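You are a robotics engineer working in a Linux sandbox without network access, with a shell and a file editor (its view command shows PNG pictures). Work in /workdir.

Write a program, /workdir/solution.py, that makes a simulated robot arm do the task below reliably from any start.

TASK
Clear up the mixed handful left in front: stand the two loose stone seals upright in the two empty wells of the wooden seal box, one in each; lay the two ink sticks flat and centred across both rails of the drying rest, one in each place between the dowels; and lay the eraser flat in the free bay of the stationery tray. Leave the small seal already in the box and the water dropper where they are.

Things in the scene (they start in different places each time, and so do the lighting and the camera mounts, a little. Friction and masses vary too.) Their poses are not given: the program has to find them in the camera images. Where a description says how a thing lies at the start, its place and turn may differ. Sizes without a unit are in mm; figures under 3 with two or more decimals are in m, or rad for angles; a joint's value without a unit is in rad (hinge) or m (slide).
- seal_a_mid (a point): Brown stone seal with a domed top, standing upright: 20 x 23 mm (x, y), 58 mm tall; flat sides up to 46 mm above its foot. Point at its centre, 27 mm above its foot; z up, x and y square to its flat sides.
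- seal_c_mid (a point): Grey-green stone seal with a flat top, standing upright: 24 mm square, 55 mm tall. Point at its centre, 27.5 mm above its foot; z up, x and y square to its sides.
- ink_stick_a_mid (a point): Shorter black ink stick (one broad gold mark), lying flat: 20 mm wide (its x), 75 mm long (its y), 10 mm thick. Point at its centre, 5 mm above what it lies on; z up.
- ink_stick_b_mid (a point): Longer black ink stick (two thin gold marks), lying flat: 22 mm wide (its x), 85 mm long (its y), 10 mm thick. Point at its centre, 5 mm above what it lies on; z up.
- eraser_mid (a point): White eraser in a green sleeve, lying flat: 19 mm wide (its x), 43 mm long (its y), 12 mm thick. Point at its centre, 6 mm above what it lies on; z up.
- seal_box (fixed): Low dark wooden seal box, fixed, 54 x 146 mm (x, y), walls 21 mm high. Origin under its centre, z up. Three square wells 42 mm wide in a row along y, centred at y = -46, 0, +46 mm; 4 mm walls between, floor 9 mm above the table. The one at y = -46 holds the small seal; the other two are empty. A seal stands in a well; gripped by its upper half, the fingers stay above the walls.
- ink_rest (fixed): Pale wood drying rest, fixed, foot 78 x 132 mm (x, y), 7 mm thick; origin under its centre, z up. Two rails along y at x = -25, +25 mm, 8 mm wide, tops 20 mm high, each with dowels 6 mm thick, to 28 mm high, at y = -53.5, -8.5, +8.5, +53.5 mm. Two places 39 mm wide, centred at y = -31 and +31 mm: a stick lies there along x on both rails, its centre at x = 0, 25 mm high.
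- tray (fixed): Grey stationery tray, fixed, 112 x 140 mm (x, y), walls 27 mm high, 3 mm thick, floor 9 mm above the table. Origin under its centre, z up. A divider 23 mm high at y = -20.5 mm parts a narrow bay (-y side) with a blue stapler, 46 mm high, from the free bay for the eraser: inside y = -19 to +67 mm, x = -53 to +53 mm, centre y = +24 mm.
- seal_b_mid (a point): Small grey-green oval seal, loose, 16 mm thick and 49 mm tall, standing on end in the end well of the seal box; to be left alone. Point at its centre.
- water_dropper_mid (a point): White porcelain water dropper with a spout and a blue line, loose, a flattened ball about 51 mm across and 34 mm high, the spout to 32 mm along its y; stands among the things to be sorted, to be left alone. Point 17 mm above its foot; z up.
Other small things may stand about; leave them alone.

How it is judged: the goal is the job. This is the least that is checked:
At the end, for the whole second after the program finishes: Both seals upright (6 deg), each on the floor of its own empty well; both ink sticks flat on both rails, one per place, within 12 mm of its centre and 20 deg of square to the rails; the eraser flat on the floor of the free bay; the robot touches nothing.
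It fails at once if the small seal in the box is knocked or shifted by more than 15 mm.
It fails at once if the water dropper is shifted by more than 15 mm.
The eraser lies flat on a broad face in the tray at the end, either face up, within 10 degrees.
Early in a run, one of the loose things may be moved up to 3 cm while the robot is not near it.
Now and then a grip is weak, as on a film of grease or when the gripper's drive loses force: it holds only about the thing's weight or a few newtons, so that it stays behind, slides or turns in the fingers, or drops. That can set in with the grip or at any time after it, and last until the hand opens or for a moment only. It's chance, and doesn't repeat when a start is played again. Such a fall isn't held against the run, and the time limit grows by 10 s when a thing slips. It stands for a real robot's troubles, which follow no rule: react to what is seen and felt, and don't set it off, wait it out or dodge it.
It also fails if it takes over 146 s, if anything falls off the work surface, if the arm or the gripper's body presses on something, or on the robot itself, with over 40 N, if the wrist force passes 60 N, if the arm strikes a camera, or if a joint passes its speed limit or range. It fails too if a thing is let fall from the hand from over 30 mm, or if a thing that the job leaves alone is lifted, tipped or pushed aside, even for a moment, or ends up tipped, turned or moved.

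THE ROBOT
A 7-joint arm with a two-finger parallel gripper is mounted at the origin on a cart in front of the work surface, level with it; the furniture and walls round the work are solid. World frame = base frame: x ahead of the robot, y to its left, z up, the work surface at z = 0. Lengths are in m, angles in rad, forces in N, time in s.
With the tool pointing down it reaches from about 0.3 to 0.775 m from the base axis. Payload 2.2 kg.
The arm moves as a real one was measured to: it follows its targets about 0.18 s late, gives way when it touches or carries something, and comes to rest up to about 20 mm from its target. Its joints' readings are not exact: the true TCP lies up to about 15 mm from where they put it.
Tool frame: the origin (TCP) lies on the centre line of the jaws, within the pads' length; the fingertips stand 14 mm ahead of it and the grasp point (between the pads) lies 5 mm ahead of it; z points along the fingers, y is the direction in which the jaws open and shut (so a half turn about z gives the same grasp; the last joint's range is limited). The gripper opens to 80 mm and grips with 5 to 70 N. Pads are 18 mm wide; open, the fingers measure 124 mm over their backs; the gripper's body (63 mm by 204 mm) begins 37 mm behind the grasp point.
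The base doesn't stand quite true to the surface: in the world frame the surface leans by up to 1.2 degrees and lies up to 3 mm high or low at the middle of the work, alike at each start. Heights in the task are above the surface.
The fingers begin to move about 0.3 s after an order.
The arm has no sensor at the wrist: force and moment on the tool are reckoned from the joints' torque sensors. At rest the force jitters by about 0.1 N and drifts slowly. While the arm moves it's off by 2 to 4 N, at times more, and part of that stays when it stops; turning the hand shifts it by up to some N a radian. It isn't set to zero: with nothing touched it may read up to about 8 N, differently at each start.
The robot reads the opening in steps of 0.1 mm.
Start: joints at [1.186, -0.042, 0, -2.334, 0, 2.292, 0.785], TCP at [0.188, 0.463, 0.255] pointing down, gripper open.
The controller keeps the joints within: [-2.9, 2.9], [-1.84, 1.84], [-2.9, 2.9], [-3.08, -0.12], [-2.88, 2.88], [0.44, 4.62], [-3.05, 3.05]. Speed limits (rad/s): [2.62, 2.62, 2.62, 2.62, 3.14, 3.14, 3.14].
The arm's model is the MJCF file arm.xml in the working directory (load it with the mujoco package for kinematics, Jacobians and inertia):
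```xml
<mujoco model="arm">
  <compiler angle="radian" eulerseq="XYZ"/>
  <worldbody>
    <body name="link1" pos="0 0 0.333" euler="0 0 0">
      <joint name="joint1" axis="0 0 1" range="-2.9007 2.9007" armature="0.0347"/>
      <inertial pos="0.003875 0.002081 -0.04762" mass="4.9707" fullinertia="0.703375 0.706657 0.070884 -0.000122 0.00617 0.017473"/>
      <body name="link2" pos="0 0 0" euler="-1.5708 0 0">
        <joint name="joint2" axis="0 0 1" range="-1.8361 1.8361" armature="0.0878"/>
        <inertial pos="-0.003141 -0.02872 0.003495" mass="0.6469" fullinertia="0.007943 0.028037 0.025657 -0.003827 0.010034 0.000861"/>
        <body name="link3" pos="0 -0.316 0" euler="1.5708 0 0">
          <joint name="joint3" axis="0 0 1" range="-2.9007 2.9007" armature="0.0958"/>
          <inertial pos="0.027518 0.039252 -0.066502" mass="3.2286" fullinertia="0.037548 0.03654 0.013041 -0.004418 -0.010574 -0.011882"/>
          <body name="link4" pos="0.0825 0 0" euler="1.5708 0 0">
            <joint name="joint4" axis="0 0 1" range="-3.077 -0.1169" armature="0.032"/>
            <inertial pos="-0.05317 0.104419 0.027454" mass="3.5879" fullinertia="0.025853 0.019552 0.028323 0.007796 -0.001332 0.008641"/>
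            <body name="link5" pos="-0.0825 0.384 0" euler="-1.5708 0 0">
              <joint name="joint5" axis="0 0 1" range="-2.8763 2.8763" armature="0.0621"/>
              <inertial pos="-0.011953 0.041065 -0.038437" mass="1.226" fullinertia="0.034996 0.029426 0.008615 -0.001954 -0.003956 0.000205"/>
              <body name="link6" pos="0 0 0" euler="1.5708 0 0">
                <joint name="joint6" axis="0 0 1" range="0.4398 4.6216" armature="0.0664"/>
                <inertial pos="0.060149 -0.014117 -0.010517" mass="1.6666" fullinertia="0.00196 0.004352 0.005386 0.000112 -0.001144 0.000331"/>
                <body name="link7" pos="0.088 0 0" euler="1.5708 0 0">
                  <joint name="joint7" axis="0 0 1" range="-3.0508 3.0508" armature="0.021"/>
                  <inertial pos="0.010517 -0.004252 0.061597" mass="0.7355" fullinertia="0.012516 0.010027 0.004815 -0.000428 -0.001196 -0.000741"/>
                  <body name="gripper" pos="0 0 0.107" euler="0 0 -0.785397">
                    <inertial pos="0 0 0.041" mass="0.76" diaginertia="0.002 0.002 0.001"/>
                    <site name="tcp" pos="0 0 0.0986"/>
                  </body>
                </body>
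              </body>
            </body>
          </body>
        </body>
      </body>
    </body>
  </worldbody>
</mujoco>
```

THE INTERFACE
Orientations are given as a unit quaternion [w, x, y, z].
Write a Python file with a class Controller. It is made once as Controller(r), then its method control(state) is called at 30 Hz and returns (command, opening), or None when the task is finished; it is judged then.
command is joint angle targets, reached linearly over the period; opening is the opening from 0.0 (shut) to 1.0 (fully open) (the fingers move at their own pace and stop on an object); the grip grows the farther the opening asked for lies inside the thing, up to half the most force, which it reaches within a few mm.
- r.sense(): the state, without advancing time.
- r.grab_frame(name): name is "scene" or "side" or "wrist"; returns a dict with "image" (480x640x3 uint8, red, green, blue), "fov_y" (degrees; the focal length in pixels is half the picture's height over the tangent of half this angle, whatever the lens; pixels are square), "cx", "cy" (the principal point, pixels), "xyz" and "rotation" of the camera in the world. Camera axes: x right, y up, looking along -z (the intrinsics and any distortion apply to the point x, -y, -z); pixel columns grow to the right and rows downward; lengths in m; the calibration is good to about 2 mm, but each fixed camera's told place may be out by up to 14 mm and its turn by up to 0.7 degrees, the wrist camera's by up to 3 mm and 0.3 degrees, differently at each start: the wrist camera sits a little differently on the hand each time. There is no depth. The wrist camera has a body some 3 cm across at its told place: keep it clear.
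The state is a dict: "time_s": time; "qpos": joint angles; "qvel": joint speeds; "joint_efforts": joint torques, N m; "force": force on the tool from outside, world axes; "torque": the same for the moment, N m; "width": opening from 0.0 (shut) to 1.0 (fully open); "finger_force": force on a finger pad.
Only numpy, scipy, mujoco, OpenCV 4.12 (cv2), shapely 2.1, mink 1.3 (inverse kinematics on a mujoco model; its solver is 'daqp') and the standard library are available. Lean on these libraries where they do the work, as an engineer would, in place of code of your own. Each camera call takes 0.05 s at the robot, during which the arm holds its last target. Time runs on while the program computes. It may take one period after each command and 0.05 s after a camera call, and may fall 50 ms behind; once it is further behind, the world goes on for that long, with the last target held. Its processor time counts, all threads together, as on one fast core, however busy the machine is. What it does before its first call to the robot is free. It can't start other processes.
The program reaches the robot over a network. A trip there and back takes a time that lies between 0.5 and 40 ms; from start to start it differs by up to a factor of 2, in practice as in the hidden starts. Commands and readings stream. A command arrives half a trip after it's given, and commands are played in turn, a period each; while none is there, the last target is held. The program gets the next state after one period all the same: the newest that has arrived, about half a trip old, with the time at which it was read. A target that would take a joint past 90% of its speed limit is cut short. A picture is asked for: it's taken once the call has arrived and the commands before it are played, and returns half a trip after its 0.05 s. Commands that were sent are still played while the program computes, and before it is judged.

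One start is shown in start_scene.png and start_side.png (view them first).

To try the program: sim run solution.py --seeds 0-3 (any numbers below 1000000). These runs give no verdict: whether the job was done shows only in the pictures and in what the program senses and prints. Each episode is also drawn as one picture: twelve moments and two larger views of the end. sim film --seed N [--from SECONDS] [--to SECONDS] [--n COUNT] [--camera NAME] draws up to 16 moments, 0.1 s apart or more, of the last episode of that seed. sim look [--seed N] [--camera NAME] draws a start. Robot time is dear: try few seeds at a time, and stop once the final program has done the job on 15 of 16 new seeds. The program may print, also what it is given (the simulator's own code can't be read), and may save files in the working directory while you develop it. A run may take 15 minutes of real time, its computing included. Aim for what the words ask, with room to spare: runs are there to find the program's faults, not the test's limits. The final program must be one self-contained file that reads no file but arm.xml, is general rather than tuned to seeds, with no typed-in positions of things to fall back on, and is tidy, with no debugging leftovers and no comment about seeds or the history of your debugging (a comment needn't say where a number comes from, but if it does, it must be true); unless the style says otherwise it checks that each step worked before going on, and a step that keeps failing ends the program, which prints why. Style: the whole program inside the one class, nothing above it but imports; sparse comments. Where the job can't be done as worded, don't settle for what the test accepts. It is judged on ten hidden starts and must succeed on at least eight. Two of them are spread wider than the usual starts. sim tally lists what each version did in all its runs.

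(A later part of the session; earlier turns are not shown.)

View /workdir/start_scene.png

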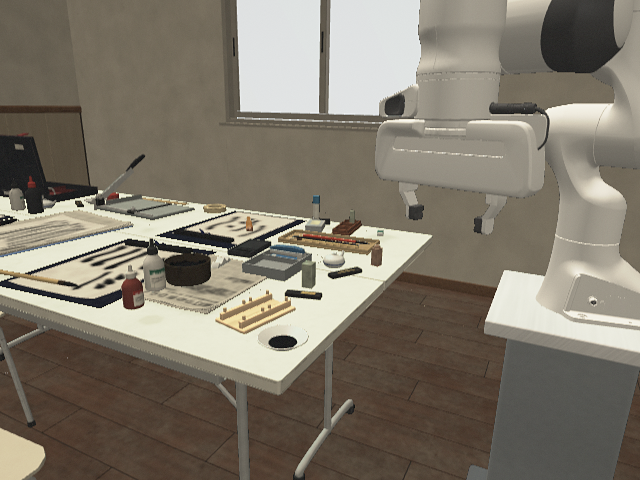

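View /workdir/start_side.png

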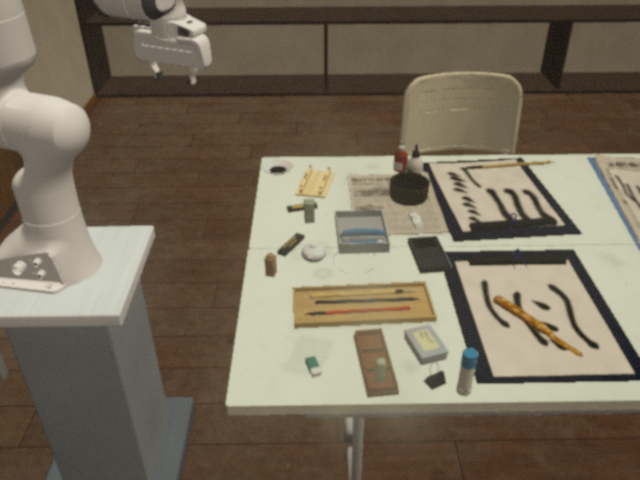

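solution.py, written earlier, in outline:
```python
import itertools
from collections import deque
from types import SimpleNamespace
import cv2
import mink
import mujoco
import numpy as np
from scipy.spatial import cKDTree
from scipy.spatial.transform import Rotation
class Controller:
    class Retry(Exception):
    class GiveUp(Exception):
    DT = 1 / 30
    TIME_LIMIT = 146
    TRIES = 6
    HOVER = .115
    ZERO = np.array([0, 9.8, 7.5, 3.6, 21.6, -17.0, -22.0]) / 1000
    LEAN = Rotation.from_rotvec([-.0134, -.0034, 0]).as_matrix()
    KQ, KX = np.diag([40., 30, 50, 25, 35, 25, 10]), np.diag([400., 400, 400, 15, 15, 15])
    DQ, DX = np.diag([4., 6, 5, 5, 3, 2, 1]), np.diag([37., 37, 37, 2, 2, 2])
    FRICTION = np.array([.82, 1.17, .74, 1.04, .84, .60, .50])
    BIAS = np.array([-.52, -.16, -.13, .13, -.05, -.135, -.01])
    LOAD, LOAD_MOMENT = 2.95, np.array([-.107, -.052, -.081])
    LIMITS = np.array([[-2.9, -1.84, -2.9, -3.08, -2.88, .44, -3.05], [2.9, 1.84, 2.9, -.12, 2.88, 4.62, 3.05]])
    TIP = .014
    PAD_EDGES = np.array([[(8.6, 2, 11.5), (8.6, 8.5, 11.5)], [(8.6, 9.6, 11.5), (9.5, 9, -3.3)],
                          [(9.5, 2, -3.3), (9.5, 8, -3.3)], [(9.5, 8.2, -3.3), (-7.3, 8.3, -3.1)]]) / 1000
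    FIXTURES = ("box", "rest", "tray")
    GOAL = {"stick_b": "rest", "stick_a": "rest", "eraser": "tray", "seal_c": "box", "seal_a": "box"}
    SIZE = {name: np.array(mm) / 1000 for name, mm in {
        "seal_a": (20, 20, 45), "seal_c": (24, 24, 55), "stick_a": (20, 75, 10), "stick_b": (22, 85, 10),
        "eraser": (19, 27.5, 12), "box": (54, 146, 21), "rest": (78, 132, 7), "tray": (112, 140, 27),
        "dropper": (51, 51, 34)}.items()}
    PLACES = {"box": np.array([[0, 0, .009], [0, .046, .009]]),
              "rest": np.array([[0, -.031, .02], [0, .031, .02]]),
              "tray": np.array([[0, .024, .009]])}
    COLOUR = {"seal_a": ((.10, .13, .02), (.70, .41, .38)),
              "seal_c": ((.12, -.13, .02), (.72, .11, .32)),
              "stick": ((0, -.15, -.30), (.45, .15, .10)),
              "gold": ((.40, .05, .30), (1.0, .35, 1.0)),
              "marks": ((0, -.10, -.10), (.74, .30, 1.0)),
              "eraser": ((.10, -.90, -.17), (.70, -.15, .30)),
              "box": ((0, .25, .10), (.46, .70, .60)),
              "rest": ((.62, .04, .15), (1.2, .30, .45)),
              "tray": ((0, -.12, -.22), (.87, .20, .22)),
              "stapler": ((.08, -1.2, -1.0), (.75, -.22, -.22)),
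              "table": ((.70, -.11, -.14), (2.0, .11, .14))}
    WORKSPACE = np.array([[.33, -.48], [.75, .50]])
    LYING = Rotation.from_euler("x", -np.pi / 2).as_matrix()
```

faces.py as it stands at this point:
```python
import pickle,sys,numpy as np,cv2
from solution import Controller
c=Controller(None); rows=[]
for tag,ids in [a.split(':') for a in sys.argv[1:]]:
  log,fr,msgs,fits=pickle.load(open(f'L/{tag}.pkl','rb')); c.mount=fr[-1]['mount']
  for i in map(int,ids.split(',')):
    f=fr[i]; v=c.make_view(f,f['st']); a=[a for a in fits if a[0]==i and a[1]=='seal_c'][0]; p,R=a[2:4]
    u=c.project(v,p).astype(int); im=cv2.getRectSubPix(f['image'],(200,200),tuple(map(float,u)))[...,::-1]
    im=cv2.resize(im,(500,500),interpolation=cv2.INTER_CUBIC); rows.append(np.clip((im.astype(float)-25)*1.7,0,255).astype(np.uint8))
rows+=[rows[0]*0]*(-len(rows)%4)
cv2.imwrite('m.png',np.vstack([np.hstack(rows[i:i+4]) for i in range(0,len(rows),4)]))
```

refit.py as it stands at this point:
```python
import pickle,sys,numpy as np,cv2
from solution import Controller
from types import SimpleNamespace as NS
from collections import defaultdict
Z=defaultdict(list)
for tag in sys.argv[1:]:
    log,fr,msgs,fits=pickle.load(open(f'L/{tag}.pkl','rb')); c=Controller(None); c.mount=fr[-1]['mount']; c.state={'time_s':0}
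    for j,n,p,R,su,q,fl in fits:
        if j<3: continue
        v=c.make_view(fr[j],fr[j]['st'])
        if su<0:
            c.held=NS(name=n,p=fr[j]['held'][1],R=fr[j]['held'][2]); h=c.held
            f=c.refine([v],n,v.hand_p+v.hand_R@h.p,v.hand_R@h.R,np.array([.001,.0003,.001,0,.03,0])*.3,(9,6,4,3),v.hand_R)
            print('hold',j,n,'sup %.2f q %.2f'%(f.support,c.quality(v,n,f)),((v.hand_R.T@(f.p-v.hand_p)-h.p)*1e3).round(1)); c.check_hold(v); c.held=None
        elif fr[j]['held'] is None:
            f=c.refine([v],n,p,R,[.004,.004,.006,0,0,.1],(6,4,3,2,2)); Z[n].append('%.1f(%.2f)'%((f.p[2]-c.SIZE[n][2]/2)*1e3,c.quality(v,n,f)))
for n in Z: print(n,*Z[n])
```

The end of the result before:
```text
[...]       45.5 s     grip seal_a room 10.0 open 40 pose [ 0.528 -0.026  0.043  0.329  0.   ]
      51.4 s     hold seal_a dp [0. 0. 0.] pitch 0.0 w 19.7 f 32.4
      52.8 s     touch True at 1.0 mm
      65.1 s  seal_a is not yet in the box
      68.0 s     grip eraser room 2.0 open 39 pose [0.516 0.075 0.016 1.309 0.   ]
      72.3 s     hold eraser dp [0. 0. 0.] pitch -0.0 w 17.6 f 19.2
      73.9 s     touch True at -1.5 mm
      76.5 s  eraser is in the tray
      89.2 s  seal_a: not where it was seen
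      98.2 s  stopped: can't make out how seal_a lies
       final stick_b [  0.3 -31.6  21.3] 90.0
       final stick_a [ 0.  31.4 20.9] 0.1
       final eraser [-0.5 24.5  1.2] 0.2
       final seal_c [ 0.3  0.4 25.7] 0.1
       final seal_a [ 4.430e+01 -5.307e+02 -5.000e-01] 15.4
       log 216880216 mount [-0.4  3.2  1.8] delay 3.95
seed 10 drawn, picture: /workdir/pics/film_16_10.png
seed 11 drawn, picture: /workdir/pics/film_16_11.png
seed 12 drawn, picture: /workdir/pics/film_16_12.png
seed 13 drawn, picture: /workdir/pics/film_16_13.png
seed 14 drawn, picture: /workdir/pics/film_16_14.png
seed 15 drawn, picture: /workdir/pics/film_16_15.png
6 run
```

```bash
cd /workdir; python show.py 216882740 13 22; cp m.png a.png; python show.py 216880216 17 20; cp m.png b.png; python show.py 216746459 19 22; python -c "
import cv2,numpy as np
cv2.imwrite('m.png',np.vstack([cv2.imread(f) for f in ('a.png','b.png','m.png')]))"
```

View /workdir/m.png

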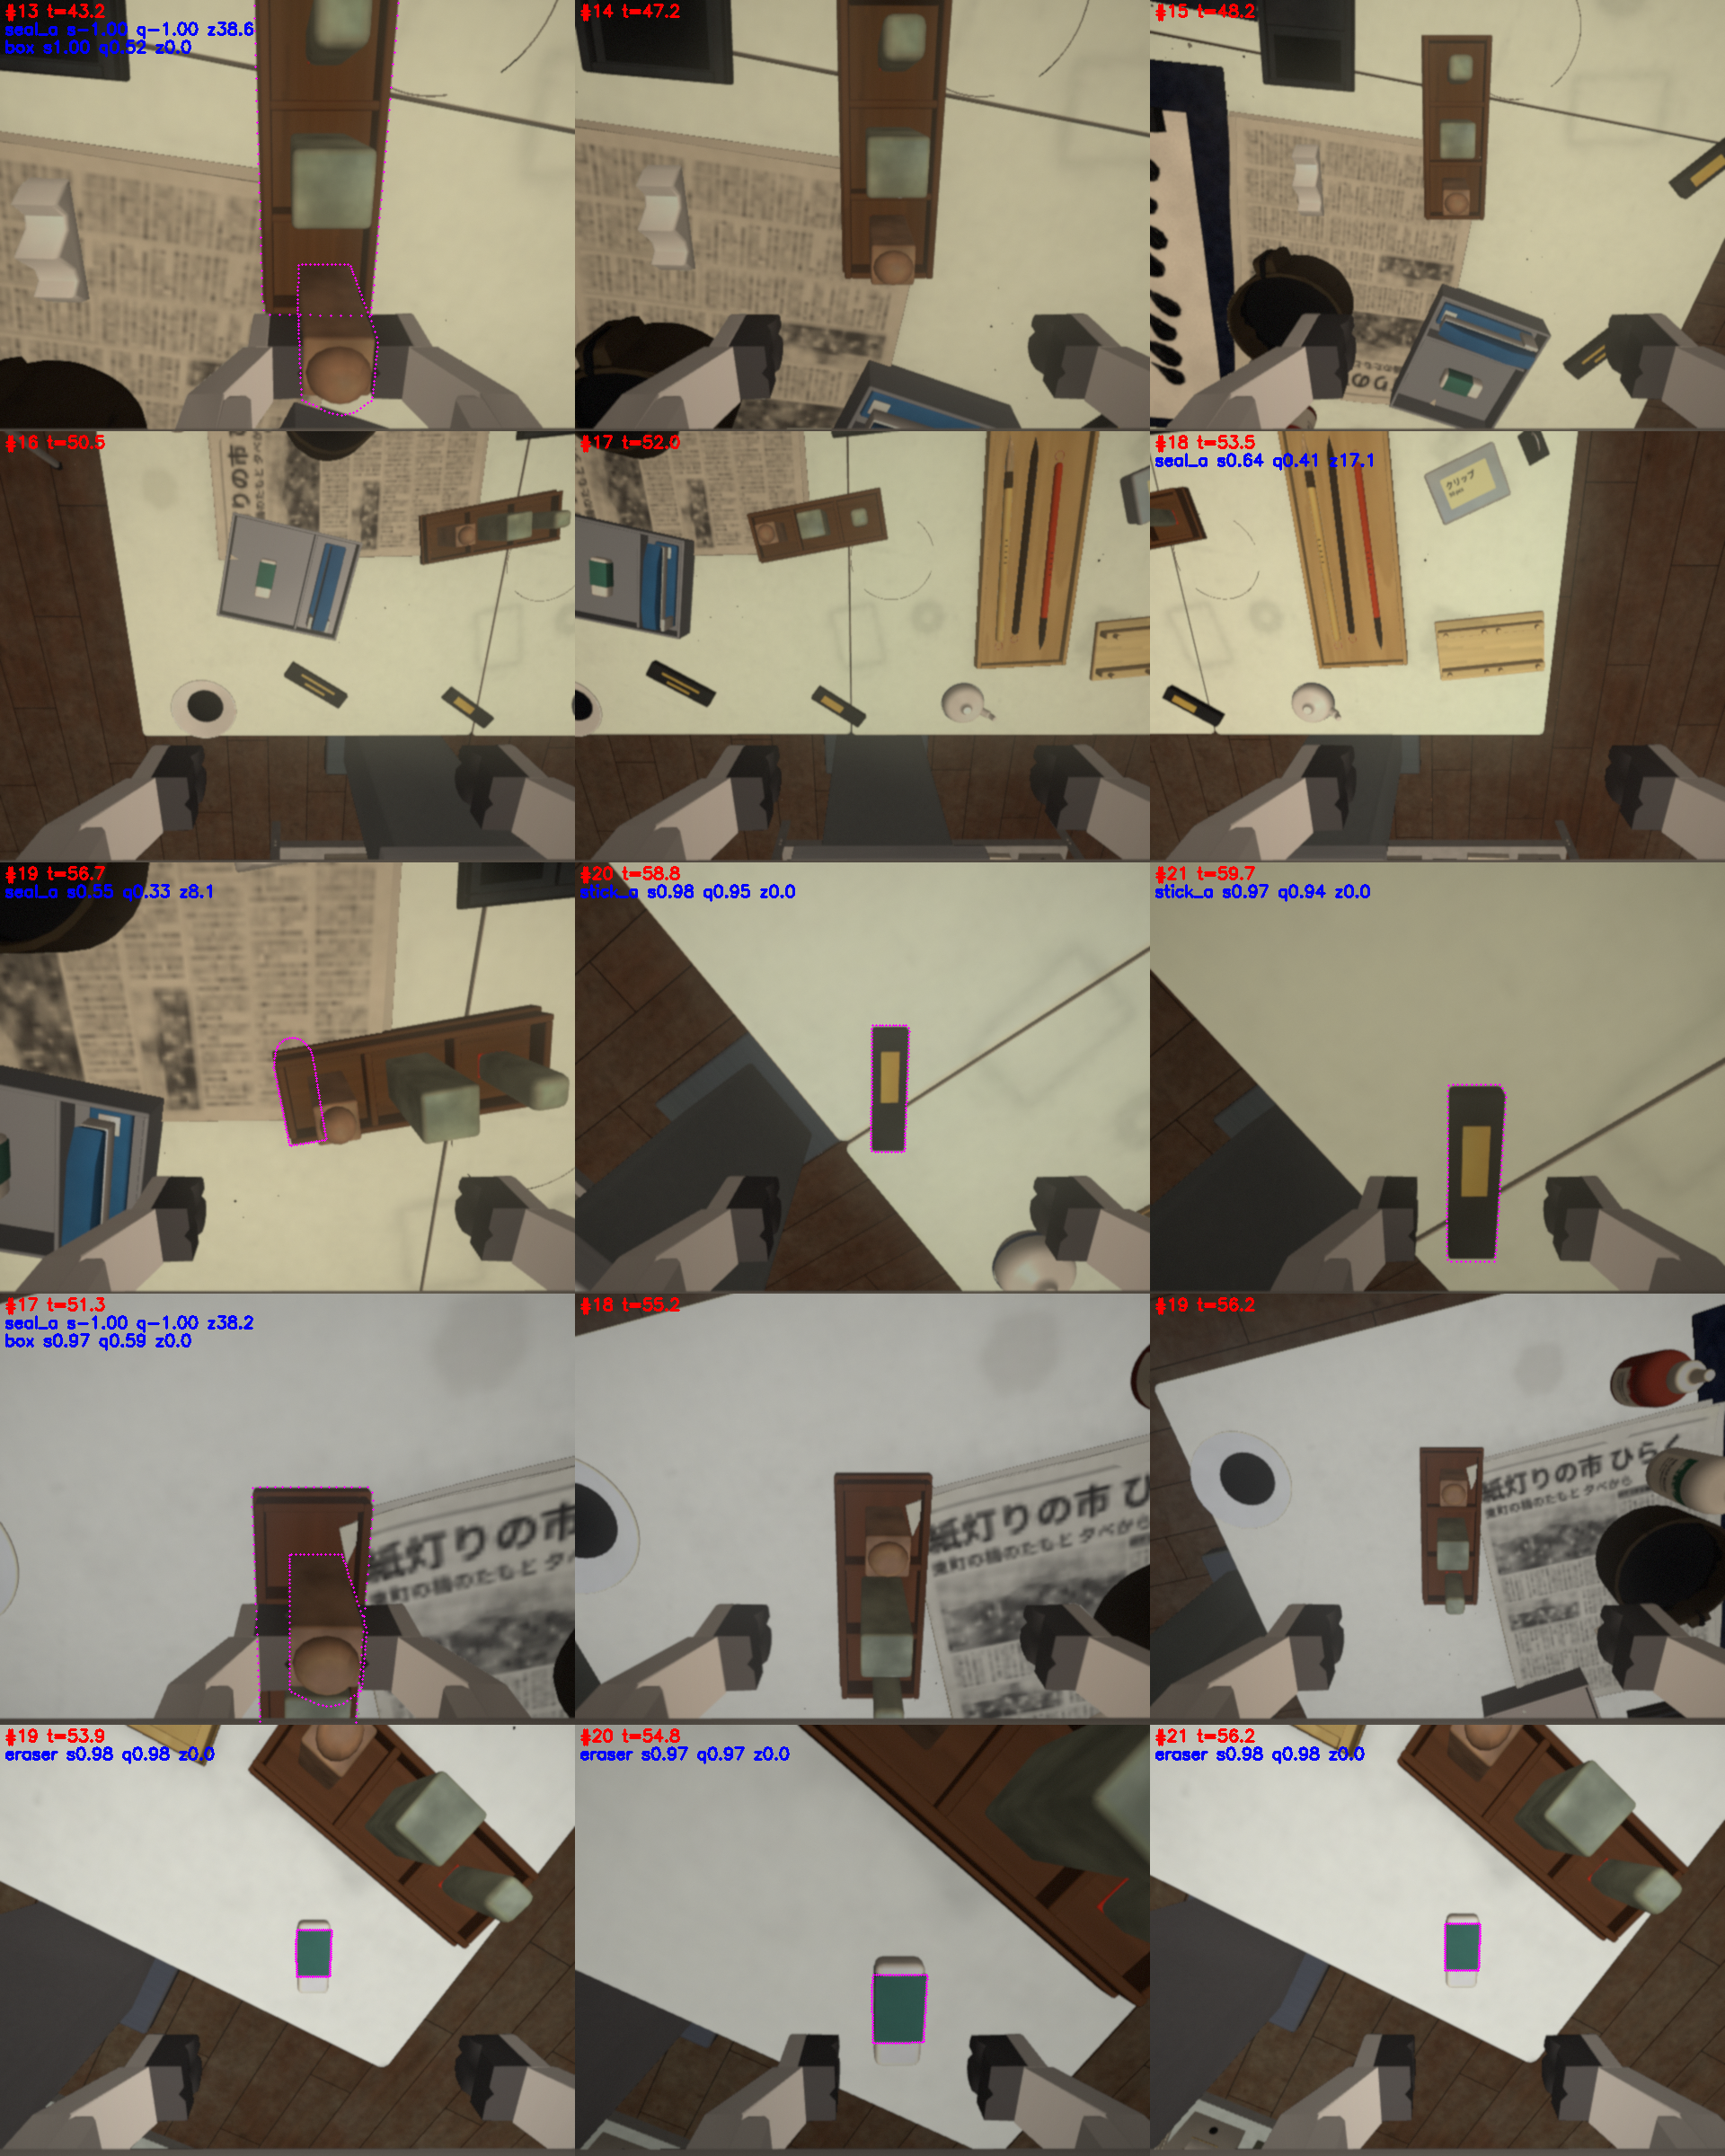

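```bash
cd /workdir; cat > hold.py <<'E'
import pickle,sys,numpy as np,cv2
from solution import Controller
from types import SimpleNamespace as NS
W=[]
for tag in sys.argv[1:]:
    log,fr,msgs,fits=pickle.load(open(f'L/{tag}.pkl','rb')); c=Controller(None); c.mount=fr[-1]['mount']; c.state={'time_s':0}
    for j,n,p,R,su,q,fl in fits:
        if su>=0: continue
        f=fr[j]; v=c.make_view(f,f['st']); c.held=h=NS(name=n,p=f['held'][1],R=f['held'][2])
        g=c.refine([v],n,v.hand_p+v.hand_R@h.p,v.hand_R@h.R,np.array([.001,.0003,.001,0,.03,0])*.3,(9,6,4,3),v.hand_R); q=c.quality(v,n,g)
        c.check_hold(v); d=(h.p-f['held'][1])*1e3
        tch=[m[1] for m in msgs if m[0]>f['st']['time_s'] and 'touch' in m[1]][:1]
        print(tag,j,n,'sup %.2f q %.2f'%(g.support,q),d.round(1),'%.1f'%np.degrees(c.upright_pitch()),'was',((v.hand_R.T@(p-v.hand_p)-f['held'][1])*1e3).round(1),tch,round(f['st']['finger_force']))
        if np.abs(d).max()>0 or q<.6:
            im=cv2.resize(f['image'][...,::-1],None,fx=2,fy=2,interpolation=cv2.INTER_CUBIC)
            for (P,RR,col) in [(f['held'][1],f['held'][2],(0,255,0)),(h.p,h.R,(255,0,255))]:
                u=c.project(v,v.hand_p+(P+c.corners(-c.SIZE[n]/2,c.SIZE[n]/2)@RR.T)@v.hand_R.T)*2+.5
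                for a in range(8):
                    for b in (1,2,4):
                        if not a&b: cv2.line(im,tuple(u[a].astype(int)),tuple(u[a|b].astype(int)),col)
            im=im[380:,560:890].copy(); cv2.putText(im,f'{tag} {j}',(3,15),0,.5,(0,0,255),2); W.append(im)
W+=[W[0]*0]*(-len(W)%6)
cv2.imwrite('m.png',np.vstack([np.hstack(W[i:i+6]) for i in range(0,len(W),6)]))
E
python hold.py 216736553 216739285 216746459 216738560 216882740 216880216
```

View /workdir/m.png

```text
216736553 5 stick_b sup 1.00 q 0.92 [0. 0. 0.] 0.0 was [ 0.  0. -0.] ['   touch True at 0.4 mm'] 35
216736553 9 eraser sup 1.00 q 1.00 [0. 0. 0.] 0.0 was [ 0. -0. -0.] ['   touch True at 0.8 mm'] 35
216736553 13 seal_c sup 0.98 q 0.98 [0. 0. 0.] -0.0 was [ 0.  0. -0.] ['   touch True at -0.3 mm'] 35
216736553 17 stick_a sup 1.00 q 0.98 [0. 0. 0.] 0.0 was [ 0. -0. -0.] ['   touch True at 0.2 mm'] 35
216736553 21 seal_a sup 0.38 q 0.36 [-0.8  0.   1.5] -0.1 was [-0.8 -0.   1.5] ['   touch True at -1.6 mm'] 35
216739285 5 stick_b sup 1.00 q 0.90 [0. 0. 0.] -0.0 was [-0.  0. -0.] ['   touch True at 0.2 mm'] 35
216739285 9 stick_a sup 1.00 q 0.99 [0. 0. 0.] 0.0 was [-0.  0. -0.] ['   touch True at 0.4 mm'] 35
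216739285 13 seal_c sup 0.63 q 0.61 [-1.6  0.   3.1] -0.3 was [-1.6 -0.   3.1] ['   touch True at -2.4 mm'] 35
216739285 17 eraser sup 0.53 q 0.53 [ 1.4 -0.  -1.5] 1.5 was [ 1.4  0.  -1.5] ['   touch True at 2.2 mm'] 35
216739285 21 seal_a sup 0.51 q 0.51 [-1.8  0.   2.9] -1.1 was [-1.8  0.   2.9] ['   touch True at -2.4 mm'] 33
216746459 5 stick_a sup 1.00 q 0.68 [0. 0. 0.] 0.0 was [-0. -0.  0.] ['   touch True at 0.2 mm'] 20
216746459 9 seal_c sup 0.95 q 0.95 [0. 0. 0.] -0.0 was [ 0. -0. -0.] ['   touch True at -0.2 mm'] 35
216746459 13 stick_b sup 1.00 q 0.89 [0. 0. 0.] 0.0 was [-0.  0. -0.] ['   touch True at 0.4 mm'] 35
216746459 17 seal_a sup 0.78 q 0.79 [0. 0. 0.] -0.0 was [-0. -0. -0.] ['   touch True at -0.1 mm'] 34
216738560 5 stick_a sup 1.00 q 0.62 [2.3 0.  3. ] 2.4 was [2.3 0.  3. ] ['   touch True at -1.7 mm'] 35
216738560 9 seal_c sup 0.93 q 0.95 [0. 0. 0.] -0.0 was [ 0.  0. -0.] ['   touch True at 0.3 mm'] 35
216738560 13 seal_a sup 0.64 q 0.56 [0. 0. 0.] -0.0 was [ 0. -0. -0.] ['   touch True at 0.2 mm'] 35
216738560 17 stick_b sup 1.00 q 0.85 [0. 0. 0.] 0.0 was [ 0. -0. -0.] ['   touch True at 0.0 mm'] 35
216738560 21 eraser sup 0.53 q 0.53 [0. 0. 0.] 0.0 was [ 0.  0. -0.] ['   touch True at 1.0 mm'] 35
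216882740 5 eraser sup 0.50 q 0.50 [0. 0. 0.] 0.0 was [ 0. -0. -0.] ['   touch True at 1.1 mm'] 35
216882740 9 seal_c sup 0.95 q 0.94 [0. 0. 0.] -0.0 was [-0.  0. -0.] ['   touch True at -3.9 mm'] 9
216882740 13 seal_a sup 0.45 q -0.01 [0. 0. 0.] -0.0 was [ 0. -0. -0.] ['   touch True at 0.8 mm'] 31
216882740 22 stick_a sup 0.73 q 0.58 [-0.9  0.   3.5] 4.6 was [-0.9 -0.   3.5] ['   touch True at -1.4 mm'] 35
216882740 26 stick_b sup 0.63 q 0.24 [ 2.8 -0.   7. ] -0.4 was [2.8 0.  7. ] ['   touch True at -1.4 mm'] 35
216880216 5 stick_b sup 1.00 q 0.70 [0. 0. 0.] 0.0 was [ 0.  0. -0.] ['   touch True at -0.3 mm'] 35
216880216 9 stick_a sup 1.00 q 0.57 [0. 0. 0.] -0.0 was [-0. -0. -0.] ['   touch True at 0.2 mm'] 35
216880216 13 seal_c sup 0.98 q 0.98 [0. 0. 0.] -0.0 was [-0. -0. -0.] ['   touch True at 0.6 mm'] 35
216880216 17 seal_a sup 0.49 q 0.44 [0. 0. 0.] 0.0 was [-0. -0. -0.] ['   touch True at 1.0 mm'] 32
216880216 26 eraser sup 1.00 q 0.99 [0. 0. 0.] -0.0 was [-0. -0. -0.] ['   touch True at -1.5 mm'] 19
```

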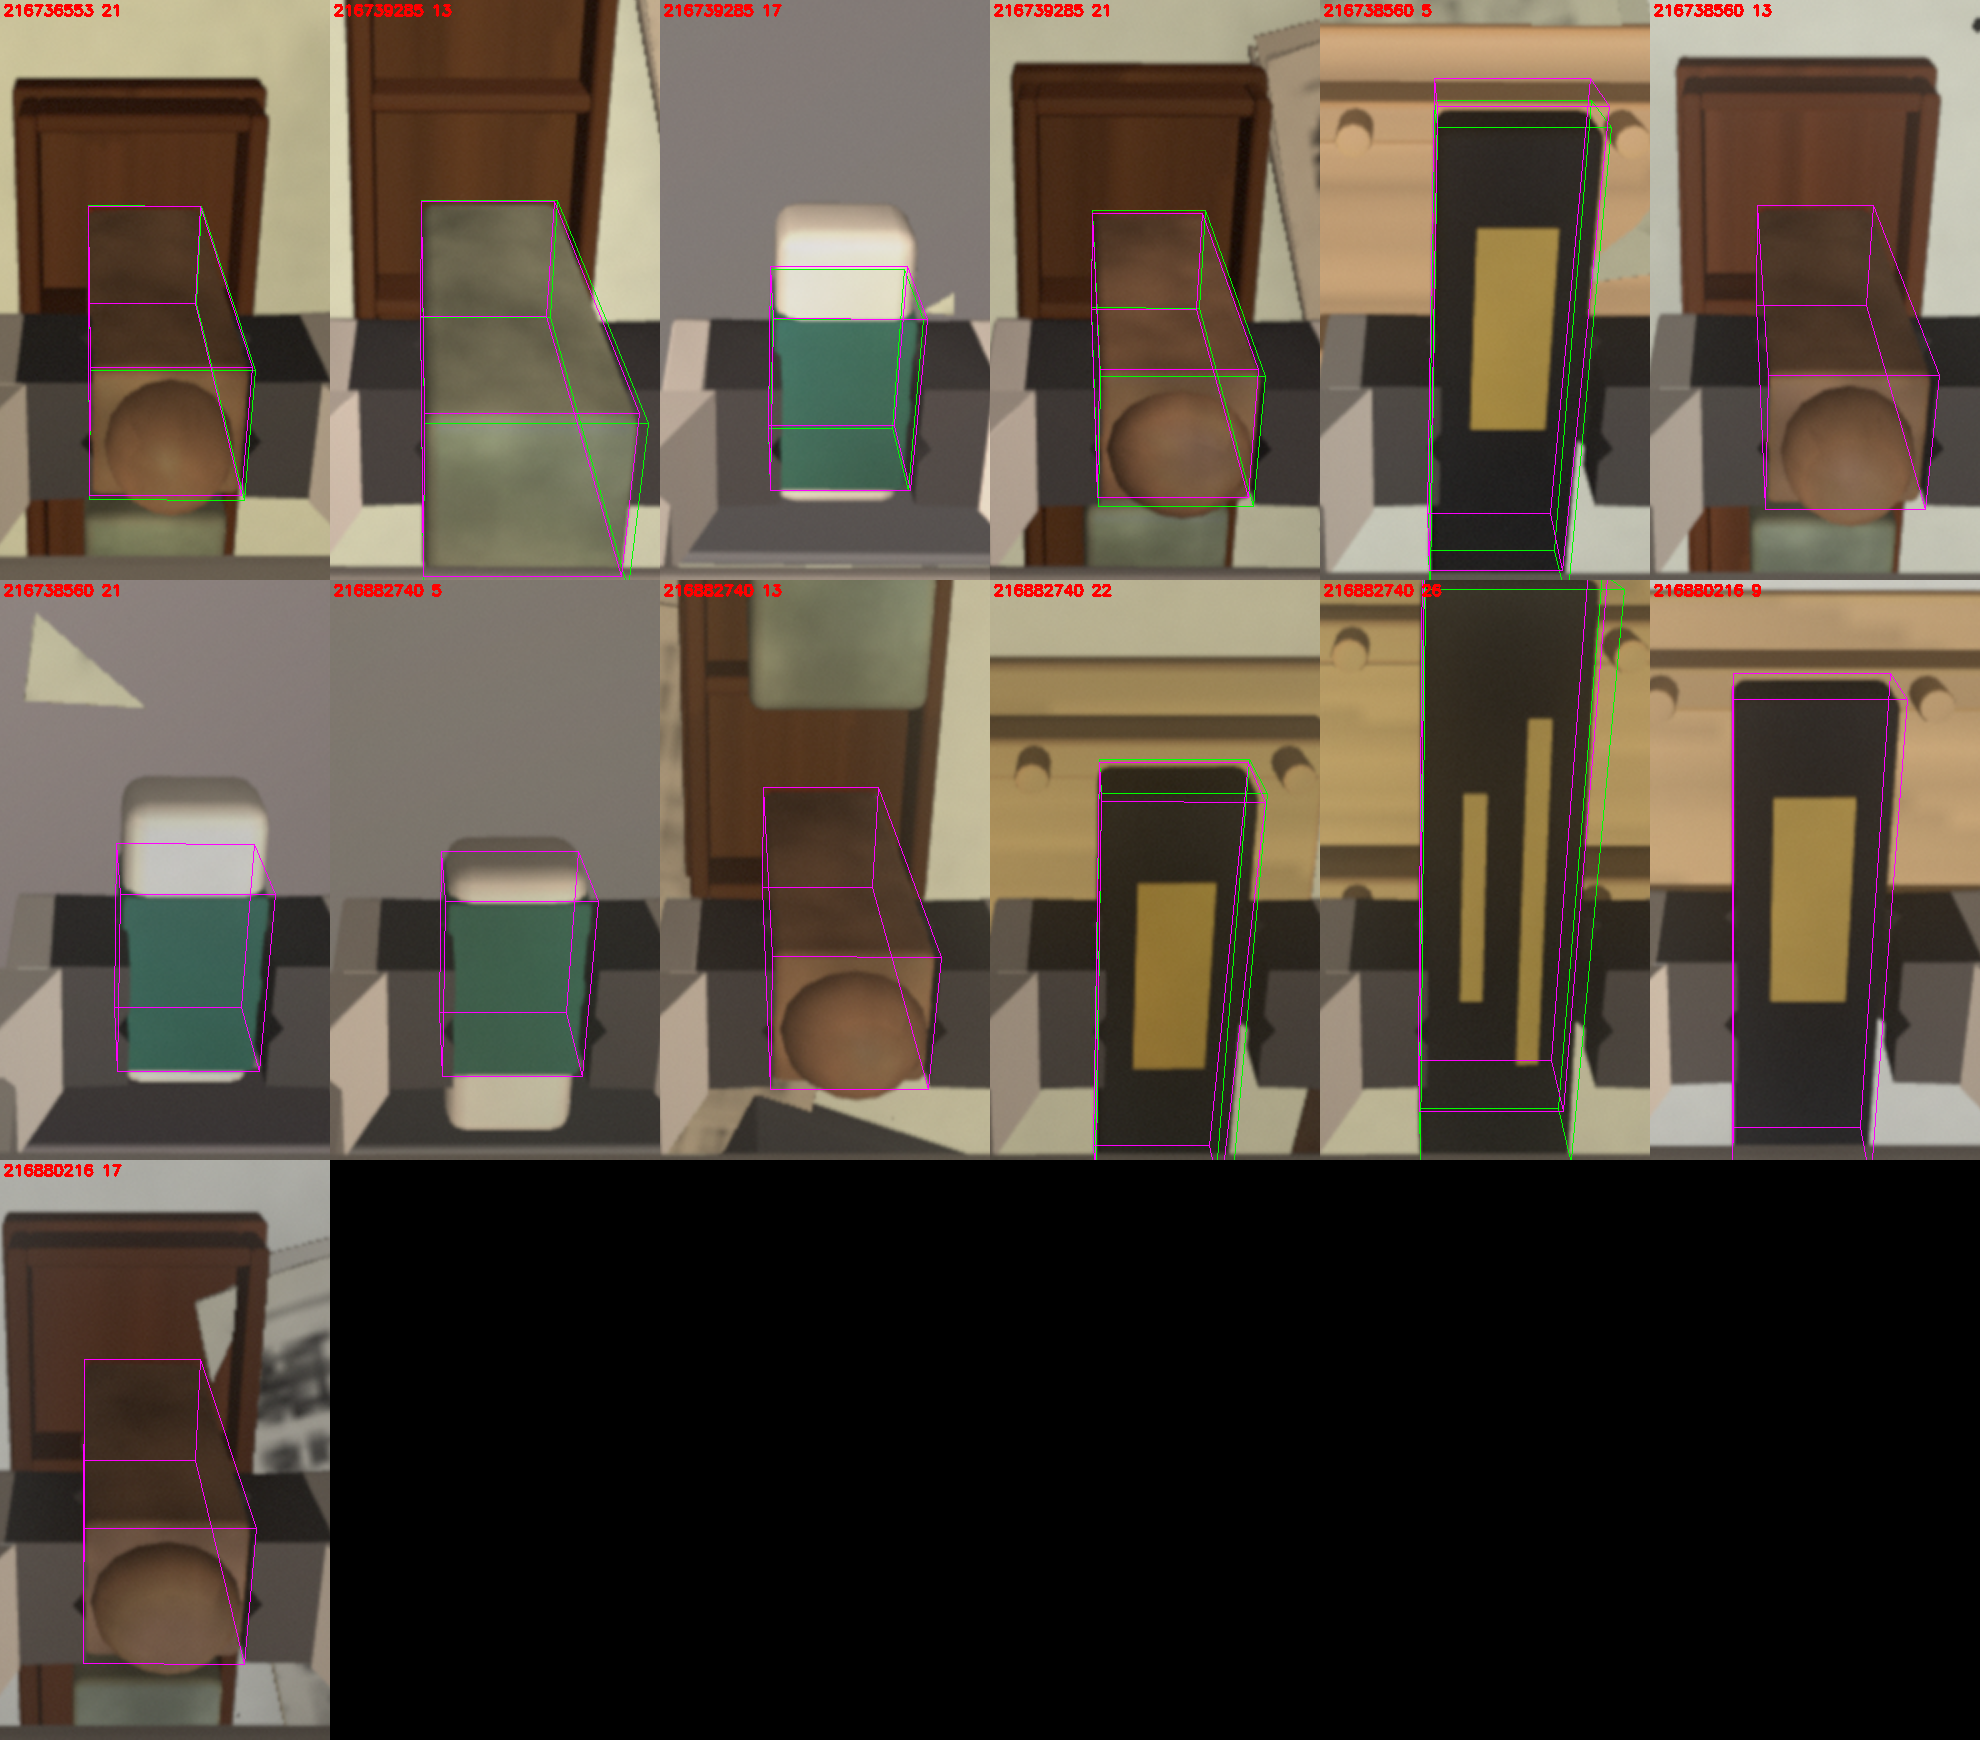

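```bash
cd /workdir; python - <<'E'
import pickle,numpy as np
from solution import Controller
np.set_printoptions(precision=3,suppress=True,linewidth=170)
log,fr,msgs,fits=pickle.load(open('L/216882740.pkl','rb')); c=Controller(None)
for l in log[-75::4]+log[-3:]: print('%.2f'%l[0]['time_s'],l[4],c.fk(l[0]['qpos'])[0],l[0]['force'],l[3])
E
sim film --seed 14 --from 92 --to 97 --n 8 --camera side
```

```text
93.55 [0.642 0.157 0.114 0.005 0.018] [0.641 0.157 0.115] [0.504 1.299 0.646] [ 0.228  0.612 -0.    -1.76  -0.002  2.378  1.022]
93.68 [0.643 0.157 0.111 0.024 0.083] [0.641 0.157 0.114] [0.466 1.185 1.159] [ 0.221  0.648  0.005 -1.69   0.009  2.28   0.993]
93.82 [0.645 0.157 0.106 0.057 0.193] [0.642 0.157 0.111] [-0.018  0.934  0.739] [ 0.213  0.72   0.009 -1.558  0.019  2.11   0.952]
93.95 [0.648 0.157 0.1   0.096 0.325] [0.644 0.157 0.105] [0.669 0.793 1.214] [ 0.21   0.827  0.009 -1.371  0.022  1.898  0.912]
94.08 [0.65  0.158 0.095 0.13  0.443] [0.643 0.157 0.096] [1.81  2.781 1.044] [ 0.212  0.95   0.005 -1.16   0.02   1.691  0.883]
94.22 [0.652 0.158 0.091 0.153 0.521] [0.633 0.154 0.078] [ 1.422  1.809 -1.499] [ 0.216  1.056  0.001 -0.979  0.017  1.538  0.865]
94.35 [0.652 0.158 0.09  0.162 0.549] [0.636 0.153 0.074] [-1.653  1.18  -2.451] [ 0.219  1.105 -0.002 -0.896  0.017  1.475  0.858]
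94.48 [0.652 0.158 0.09  0.162 0.55 ] [0.653 0.157 0.09 ] [ 1.475  1.26  -0.033] [ 0.219  1.107 -0.004 -0.891  0.018  1.472  0.857]
94.62 [0.652 0.158 0.09  0.162 0.55 ] [0.657 0.159 0.1  ] [2.27  1.892 0.824] [ 0.22   1.107 -0.004 -0.891  0.019  1.472  0.857]
94.75 [0.656 0.159 0.1   0.162 0.55 ] [0.654 0.158 0.095] [1.521 1.455 0.164] [ 0.22   1.1   -0.004 -0.877  0.018  1.464  0.859]
94.96 [0.656 0.159 0.1   0.162 0.55 ] [0.655 0.158 0.096] [ 1.707  1.397 -0.558] [ 0.22   1.1   -0.004 -0.877  0.018  1.464  0.859]
95.09 [0.656 0.159 0.1   0.162 0.55 ] [0.658 0.159 0.103] [0.99  1.344 0.105] [ 0.22   1.1   -0.004 -0.877  0.018  1.464  0.859]
95.22 [0.656 0.159 0.105 0.162 0.55 ] [0.658 0.159 0.104] [ 0.776  1.539 -0.522] [ 0.22   1.116 -0.005 -0.836  0.02   1.426  0.858]
95.36 [0.656 0.159 0.114 0.162 0.55 ] [0.655 0.158 0.108] [ 1.088  0.892 -1.137] [ 0.22   1.103 -0.006 -0.837  0.021  1.413  0.858]
95.49 [0.656 0.159 0.115 0.162 0.55 ] [0.654 0.158 0.115] [ 0.825  0.492 -0.266] [ 0.22   1.101 -0.007 -0.837  0.021  1.411  0.858]
95.62 [0.656 0.159 0.115 0.162 0.55 ] [0.656 0.158 0.115] [ 1.222  0.877 -0.564] [ 0.221  1.101 -0.007 -0.838  0.021  1.412  0.858]
95.76 [0.656 0.159 0.115 0.162 0.521] [0.657 0.158 0.114] [ 1.359  0.691 -0.835] [ 0.222  1.052 -0.008 -0.924  0.021  1.478  0.857]
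95.89 [0.656 0.159 0.115 0.162 0.424] [0.659 0.159 0.115] [ 0.207  1.071 -1.648] [ 0.225  0.929 -0.01  -1.143  0.018  1.672  0.854]
96.03 [0.656 0.159 0.115 0.162 0.275] [0.682 0.165 0.133] [-0.081  0.547 -3.123] [ 0.23   0.798 -0.011 -1.384  0.014  1.93   0.854]
96.03 [0.656 0.159 0.115 0.162 0.275] [0.682 0.165 0.133] [-0.081  0.547 -3.123] [ 0.23   0.798 -0.011 -1.384  0.014  1.93   0.854]
96.06 [0.656 0.159 0.115 0.162 0.235] [0.692 0.168 0.145] [ 1.627  1.526 -2.019] [ 0.231  0.77  -0.012 -1.438  0.013  1.996  0.854]
96.09 [0.656 0.159 0.115 0.162 0.197] [0.703 0.171 0.159] [3.918 0.687 0.496] [ 0.232  0.745 -0.012 -1.488  0.012  2.059  0.855]
picture: /workdir/pics/part_0_14.png
```

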